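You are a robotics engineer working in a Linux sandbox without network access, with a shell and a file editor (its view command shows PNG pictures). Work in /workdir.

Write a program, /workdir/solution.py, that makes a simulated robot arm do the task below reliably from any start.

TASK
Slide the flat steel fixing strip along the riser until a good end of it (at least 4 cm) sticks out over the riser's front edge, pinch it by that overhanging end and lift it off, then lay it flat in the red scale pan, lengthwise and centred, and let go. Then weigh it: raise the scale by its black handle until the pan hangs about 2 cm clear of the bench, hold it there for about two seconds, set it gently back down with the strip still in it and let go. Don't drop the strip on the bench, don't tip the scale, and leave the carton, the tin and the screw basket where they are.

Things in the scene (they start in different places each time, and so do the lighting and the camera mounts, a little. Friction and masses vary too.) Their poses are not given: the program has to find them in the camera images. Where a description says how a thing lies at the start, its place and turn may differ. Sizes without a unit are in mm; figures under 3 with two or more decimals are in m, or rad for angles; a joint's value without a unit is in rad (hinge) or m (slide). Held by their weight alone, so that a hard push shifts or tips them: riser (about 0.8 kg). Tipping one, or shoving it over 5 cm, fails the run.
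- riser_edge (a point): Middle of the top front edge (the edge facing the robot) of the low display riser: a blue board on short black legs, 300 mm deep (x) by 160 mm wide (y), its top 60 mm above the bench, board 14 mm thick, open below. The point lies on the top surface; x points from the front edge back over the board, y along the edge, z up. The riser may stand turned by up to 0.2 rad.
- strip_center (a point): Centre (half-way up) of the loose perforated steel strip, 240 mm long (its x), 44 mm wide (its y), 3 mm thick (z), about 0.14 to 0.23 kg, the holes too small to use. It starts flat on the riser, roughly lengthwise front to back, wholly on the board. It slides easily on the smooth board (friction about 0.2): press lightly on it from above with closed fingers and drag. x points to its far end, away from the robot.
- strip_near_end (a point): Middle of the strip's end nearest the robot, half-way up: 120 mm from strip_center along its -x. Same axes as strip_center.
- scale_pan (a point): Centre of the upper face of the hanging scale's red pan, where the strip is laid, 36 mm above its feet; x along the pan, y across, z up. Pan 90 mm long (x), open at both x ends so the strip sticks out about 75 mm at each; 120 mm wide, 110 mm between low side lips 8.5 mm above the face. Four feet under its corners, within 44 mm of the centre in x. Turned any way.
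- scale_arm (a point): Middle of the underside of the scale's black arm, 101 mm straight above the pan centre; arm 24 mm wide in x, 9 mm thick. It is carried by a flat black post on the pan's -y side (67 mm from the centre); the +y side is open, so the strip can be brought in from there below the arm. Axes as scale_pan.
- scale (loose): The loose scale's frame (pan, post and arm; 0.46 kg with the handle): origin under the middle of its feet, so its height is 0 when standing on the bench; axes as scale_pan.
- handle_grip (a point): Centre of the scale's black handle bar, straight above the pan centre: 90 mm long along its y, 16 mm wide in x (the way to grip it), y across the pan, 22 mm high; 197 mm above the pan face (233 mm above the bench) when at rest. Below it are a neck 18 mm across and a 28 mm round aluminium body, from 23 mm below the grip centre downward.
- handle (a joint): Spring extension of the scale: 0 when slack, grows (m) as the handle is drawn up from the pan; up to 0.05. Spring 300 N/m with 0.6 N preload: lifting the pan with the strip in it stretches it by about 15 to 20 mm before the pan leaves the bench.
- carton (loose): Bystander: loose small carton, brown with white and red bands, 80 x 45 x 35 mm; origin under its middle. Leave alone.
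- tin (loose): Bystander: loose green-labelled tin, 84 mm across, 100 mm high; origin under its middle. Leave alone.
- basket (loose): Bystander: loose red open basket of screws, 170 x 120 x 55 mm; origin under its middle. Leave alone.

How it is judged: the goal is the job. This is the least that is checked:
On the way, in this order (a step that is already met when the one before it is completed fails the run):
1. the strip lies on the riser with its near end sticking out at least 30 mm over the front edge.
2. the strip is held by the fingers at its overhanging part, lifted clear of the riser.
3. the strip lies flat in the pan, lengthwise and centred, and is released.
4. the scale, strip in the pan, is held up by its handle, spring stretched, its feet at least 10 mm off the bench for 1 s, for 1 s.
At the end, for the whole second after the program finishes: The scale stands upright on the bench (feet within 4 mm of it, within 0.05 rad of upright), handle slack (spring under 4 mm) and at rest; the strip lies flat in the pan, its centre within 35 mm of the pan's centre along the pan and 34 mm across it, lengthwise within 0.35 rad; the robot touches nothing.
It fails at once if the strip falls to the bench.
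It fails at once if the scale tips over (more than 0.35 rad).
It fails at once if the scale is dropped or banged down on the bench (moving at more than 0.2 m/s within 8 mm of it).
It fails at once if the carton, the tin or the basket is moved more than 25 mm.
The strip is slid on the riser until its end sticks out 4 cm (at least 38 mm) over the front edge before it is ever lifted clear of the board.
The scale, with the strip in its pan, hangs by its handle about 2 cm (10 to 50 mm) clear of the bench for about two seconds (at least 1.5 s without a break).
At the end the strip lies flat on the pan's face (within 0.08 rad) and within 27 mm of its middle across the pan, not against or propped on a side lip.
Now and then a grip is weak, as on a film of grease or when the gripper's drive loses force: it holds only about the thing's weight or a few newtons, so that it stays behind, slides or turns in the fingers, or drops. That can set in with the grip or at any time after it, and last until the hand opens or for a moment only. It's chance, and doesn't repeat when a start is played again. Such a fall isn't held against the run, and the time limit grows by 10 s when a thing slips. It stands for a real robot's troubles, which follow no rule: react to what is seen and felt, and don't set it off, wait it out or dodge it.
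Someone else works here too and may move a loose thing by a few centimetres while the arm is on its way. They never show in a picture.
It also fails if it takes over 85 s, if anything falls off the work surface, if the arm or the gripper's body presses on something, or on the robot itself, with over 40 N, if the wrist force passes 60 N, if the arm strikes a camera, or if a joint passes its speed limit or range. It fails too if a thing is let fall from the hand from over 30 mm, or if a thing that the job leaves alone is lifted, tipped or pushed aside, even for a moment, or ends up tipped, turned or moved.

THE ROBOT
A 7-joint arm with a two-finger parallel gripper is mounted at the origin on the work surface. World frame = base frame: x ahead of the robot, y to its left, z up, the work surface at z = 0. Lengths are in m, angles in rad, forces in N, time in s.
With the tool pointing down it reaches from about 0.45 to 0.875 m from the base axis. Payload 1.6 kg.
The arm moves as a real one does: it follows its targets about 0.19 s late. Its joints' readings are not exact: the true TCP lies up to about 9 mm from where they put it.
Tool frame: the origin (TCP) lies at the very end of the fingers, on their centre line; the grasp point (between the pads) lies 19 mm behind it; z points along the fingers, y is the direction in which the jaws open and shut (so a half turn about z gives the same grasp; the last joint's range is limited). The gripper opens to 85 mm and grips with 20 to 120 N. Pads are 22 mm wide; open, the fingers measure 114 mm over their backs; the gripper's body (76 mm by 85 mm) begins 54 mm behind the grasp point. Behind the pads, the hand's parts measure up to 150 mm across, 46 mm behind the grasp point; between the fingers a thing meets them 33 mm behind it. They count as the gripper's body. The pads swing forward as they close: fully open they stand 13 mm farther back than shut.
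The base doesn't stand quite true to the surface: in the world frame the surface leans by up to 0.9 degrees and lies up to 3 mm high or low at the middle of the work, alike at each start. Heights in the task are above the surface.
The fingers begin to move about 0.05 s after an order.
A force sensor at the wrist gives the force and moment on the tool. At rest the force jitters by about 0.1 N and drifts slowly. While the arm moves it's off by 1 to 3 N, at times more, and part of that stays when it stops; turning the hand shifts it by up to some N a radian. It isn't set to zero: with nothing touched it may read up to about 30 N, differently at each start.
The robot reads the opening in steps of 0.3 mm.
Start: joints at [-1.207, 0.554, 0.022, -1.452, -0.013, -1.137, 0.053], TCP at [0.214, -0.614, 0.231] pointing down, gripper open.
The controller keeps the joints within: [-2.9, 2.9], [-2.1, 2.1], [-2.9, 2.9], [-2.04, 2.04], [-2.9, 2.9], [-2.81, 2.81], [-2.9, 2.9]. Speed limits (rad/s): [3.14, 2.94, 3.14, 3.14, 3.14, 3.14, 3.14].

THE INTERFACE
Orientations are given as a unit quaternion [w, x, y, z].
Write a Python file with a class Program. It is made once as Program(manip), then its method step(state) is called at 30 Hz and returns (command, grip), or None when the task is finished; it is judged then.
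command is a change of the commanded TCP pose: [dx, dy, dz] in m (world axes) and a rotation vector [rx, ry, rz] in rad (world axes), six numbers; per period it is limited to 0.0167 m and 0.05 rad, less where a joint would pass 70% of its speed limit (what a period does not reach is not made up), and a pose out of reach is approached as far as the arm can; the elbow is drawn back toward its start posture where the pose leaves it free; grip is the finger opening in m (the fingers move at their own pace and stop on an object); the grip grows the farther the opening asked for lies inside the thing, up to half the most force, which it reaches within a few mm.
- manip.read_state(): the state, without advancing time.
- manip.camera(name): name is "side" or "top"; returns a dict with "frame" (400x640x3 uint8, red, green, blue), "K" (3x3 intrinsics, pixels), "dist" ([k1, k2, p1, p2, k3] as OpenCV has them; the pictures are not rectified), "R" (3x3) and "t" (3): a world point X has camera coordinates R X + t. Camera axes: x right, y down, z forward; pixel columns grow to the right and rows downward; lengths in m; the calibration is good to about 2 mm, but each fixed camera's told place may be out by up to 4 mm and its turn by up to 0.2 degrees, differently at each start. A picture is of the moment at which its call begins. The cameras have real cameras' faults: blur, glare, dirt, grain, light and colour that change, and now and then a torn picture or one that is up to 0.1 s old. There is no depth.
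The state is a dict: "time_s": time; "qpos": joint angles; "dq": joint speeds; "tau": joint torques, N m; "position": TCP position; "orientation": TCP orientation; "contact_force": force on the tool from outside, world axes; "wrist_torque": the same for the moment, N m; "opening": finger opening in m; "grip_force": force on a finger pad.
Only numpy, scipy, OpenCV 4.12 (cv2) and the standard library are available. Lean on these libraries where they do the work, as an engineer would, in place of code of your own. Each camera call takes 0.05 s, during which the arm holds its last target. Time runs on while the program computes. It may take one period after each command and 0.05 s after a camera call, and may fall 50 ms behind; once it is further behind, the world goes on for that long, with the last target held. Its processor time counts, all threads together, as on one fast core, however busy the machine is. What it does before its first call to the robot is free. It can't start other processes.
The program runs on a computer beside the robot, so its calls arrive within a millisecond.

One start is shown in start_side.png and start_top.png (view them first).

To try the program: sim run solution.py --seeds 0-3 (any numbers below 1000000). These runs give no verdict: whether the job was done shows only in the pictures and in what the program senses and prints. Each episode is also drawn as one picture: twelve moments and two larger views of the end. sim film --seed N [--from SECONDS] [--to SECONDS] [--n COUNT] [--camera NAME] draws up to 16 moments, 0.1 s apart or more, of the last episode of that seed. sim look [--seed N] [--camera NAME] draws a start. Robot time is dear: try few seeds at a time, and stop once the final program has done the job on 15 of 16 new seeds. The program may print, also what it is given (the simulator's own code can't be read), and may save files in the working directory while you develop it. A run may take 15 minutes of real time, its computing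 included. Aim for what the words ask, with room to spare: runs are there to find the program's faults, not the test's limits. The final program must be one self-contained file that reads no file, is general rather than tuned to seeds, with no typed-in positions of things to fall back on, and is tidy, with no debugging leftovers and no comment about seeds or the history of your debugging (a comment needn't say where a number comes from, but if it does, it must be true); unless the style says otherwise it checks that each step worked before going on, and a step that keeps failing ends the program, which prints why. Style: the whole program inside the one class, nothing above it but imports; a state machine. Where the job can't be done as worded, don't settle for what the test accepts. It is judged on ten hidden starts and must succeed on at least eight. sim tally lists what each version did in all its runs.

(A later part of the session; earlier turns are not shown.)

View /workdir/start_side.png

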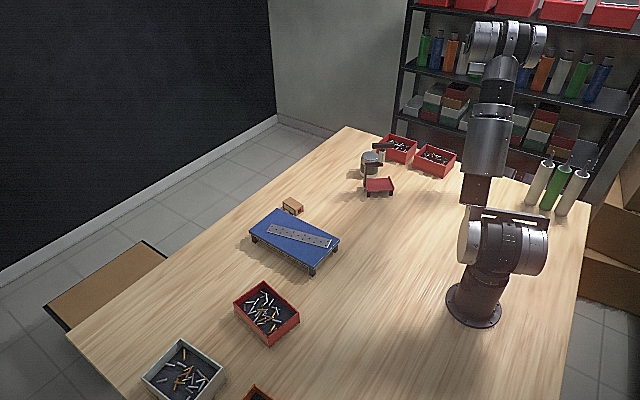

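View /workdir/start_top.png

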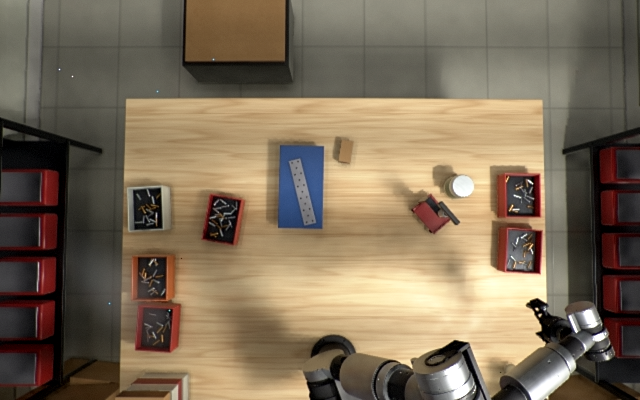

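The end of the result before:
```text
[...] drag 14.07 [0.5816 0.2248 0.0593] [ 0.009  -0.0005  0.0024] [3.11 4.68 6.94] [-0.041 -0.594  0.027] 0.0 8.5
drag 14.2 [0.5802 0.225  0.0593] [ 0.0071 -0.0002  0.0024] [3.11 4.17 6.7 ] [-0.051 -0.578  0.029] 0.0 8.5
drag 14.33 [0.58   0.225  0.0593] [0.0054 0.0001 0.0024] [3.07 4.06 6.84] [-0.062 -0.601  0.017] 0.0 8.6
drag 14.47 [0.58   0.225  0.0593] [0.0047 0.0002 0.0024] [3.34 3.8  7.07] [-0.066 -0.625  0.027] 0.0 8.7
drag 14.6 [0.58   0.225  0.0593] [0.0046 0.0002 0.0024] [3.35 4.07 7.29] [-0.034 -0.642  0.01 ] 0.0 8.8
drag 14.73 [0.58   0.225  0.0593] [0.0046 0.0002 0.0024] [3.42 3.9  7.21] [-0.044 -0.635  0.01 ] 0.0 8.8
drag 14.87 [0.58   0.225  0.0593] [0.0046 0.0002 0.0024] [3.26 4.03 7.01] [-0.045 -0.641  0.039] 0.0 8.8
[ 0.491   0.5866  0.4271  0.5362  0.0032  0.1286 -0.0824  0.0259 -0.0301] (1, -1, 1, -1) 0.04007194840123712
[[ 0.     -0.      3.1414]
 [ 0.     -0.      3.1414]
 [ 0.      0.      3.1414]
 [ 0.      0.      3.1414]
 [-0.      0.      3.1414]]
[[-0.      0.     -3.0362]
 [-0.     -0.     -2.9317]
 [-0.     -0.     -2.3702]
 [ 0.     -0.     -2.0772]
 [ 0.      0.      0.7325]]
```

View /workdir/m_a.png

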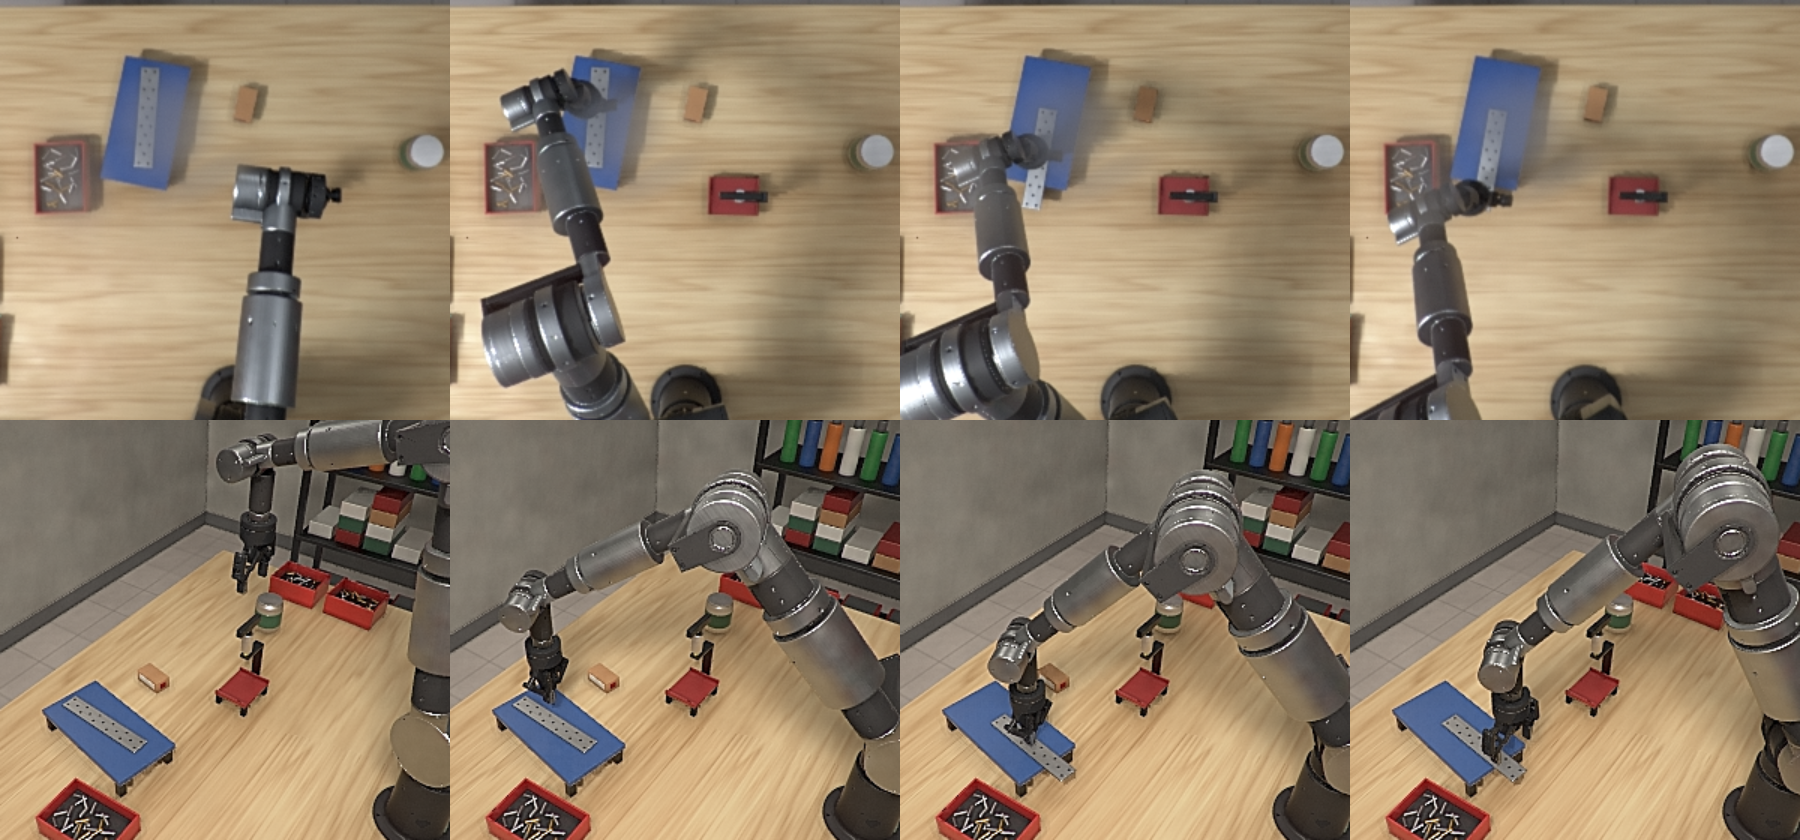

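```bash
cd /workdir; cat > kin.py <<'E'
import pickle,numpy as np
np.set_printoptions(precision=4,suppress=True,linewidth=170)
log,pics=pickle.load(open('data/exp.pkl','rb'))
from scipy.spatial.transform import Rotation as Ro
Q=np.array([l['qpos'] for l in log]);P=np.array([l['position'] for l in log])
sg=(1,1,1,-1,1,-1,1)
r=Ro.identity(len(Q));A=[];names=[]
for j in range(7):
    r=r*Ro.from_euler('zy'[j%2],Q[:,j]*sg[j])
    for k in ((0,1,2) if j%2==0 else (0,)):
        A.append(r.as_matrix()[:,:,k].ravel());names.append((j+1,'xyz'[k]))
A=np.array(A).T
x=np.linalg.lstsq(A,P.ravel(),rcond=1e-7)[0]
for n,v in zip(names,x):print(n,round(v,4))
print(abs(A@x-P.ravel()).max())
for l in log[::5]:
    if l['tag'] in('in','in2'):print(l['position'],np.hypot(*l['position'][:2]).round(3),l['qpos'].round(2))
E
python3 kin.py
```

```text
(1, 'x') 0.0
(1, 'y') 0.0827
(1, 'z') 0.281
(2, 'x') 0.0
(3, 'x') 0.0
(3, 'y') -0.0644
(3, 'z') 0.5116
(4, 'x') 0.0
(5, 'x') 0.0
(5, 'y') -0.0459
(5, 'z') 0.4172
(6, 'x') 0.0
(7, 'x') -0.0
(7, 'y') -0.0
(7, 'z') 0.3085
1.5543122344752192e-15
[0.487  0.2349 0.1   ] 0.541 [ 0.54  0.55 -0.05 -1.86  0.04 -0.73  0.57]
[0.4865 0.2346 0.1   ] 0.54 [ 0.54  0.55 -0.05 -1.86  0.04 -0.73  0.56]
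[0.4837 0.229  0.0998] 0.535 [ 0.53  0.54 -0.04 -1.88  0.03 -0.72  0.53]
[0.4785 0.2166 0.0999] 0.525 [ 0.5   0.52 -0.03 -1.91  0.03 -0.71  0.45]
[0.471  0.1983 0.1   ] 0.511 [ 0.47  0.5  -0.02 -1.95  0.02 -0.69  0.34]
[0.4619 0.1768 0.1003] 0.495 [ 0.44  0.48 -0.02 -1.99  0.01 -0.67  0.2 ]
[0.4526 0.1535 0.1005] 0.478 [ 0.44  0.47 -0.07 -2.02  0.05 -0.66  0.01]
[0.4439 0.1313 0.1011] 0.463 [ 0.49  0.47 -0.18 -2.03  0.14 -0.65 -0.22]
[0.4367 0.1144 0.1009] 0.451 [ 0.54  0.49 -0.28 -2.04  0.22 -0.65 -0.41]
[0.4326 0.1039 0.1008] 0.445 [ 0.57  0.5  -0.35 -2.04  0.28 -0.65 -0.54]
[0.4309 0.1005 0.1007] 0.442 [ 0.58  0.5  -0.38 -2.04  0.3  -0.65 -0.58]
[0.4302 0.1002 0.1004] 0.442 [ 0.59  0.5  -0.38 -2.04  0.3  -0.65 -0.59]
[0.4299 0.1    0.1001] 0.441 [ 0.59  0.51 -0.38 -2.04  0.3  -0.65 -0.6 ]
[0.4298 0.0999 0.1   ] 0.441 [ 0.59  0.51 -0.38 -2.04  0.3  -0.65 -0.6 ]
[0.4286 0.0986 0.1001] 0.44 [ 0.6   0.51 -0.4  -2.04  0.32 -0.65 -0.6 ]
[0.4243 0.0922 0.1001] 0.434 [ 0.63  0.52 -0.46 -2.04  0.37 -0.66 -0.63]
[0.4164 0.0811 0.1   ] 0.424 [ 0.68  0.56 -0.56 -2.04  0.47 -0.68 -0.67]
[0.4056 0.0662 0.0998] 0.411 [ 0.75  0.61 -0.71 -2.04  0.61 -0.72 -0.75]
[0.392  0.0493 0.0993] 0.395 [ 0.83  0.72 -0.9  -2.04  0.81 -0.8  -0.87]
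[0.3764 0.0324 0.0991] 0.378 [ 0.88  0.91 -1.16 -2.04  1.05 -1.   -1.04]
[0.3695 0.0146 0.0984] 0.37 [ 0.87  1.19 -1.41 -2.04  1.26 -1.27 -1.19]
[0.3704 0.0066 0.0987] 0.37 [ 0.84  1.3  -1.5  -2.04  1.33 -1.39 -1.22]
[0.3718 0.0038 0.1022] 0.372 [ 0.82  1.3  -1.52 -2.04  1.34 -1.41 -1.21]
[0.3721 0.0032 0.1031] 0.372 [ 0.82  1.3  -1.52 -2.04  1.34 -1.41 -1.21]
[0.3721 0.0028 0.1033] 0.372 [ 0.82  1.3  -1.52 -2.04  1.34 -1.41 -1.21]
[0.3721 0.0024 0.1033] 0.372 [ 0.82  1.3  -1.52 -2.04  1.34 -1.41 -1.21]
```

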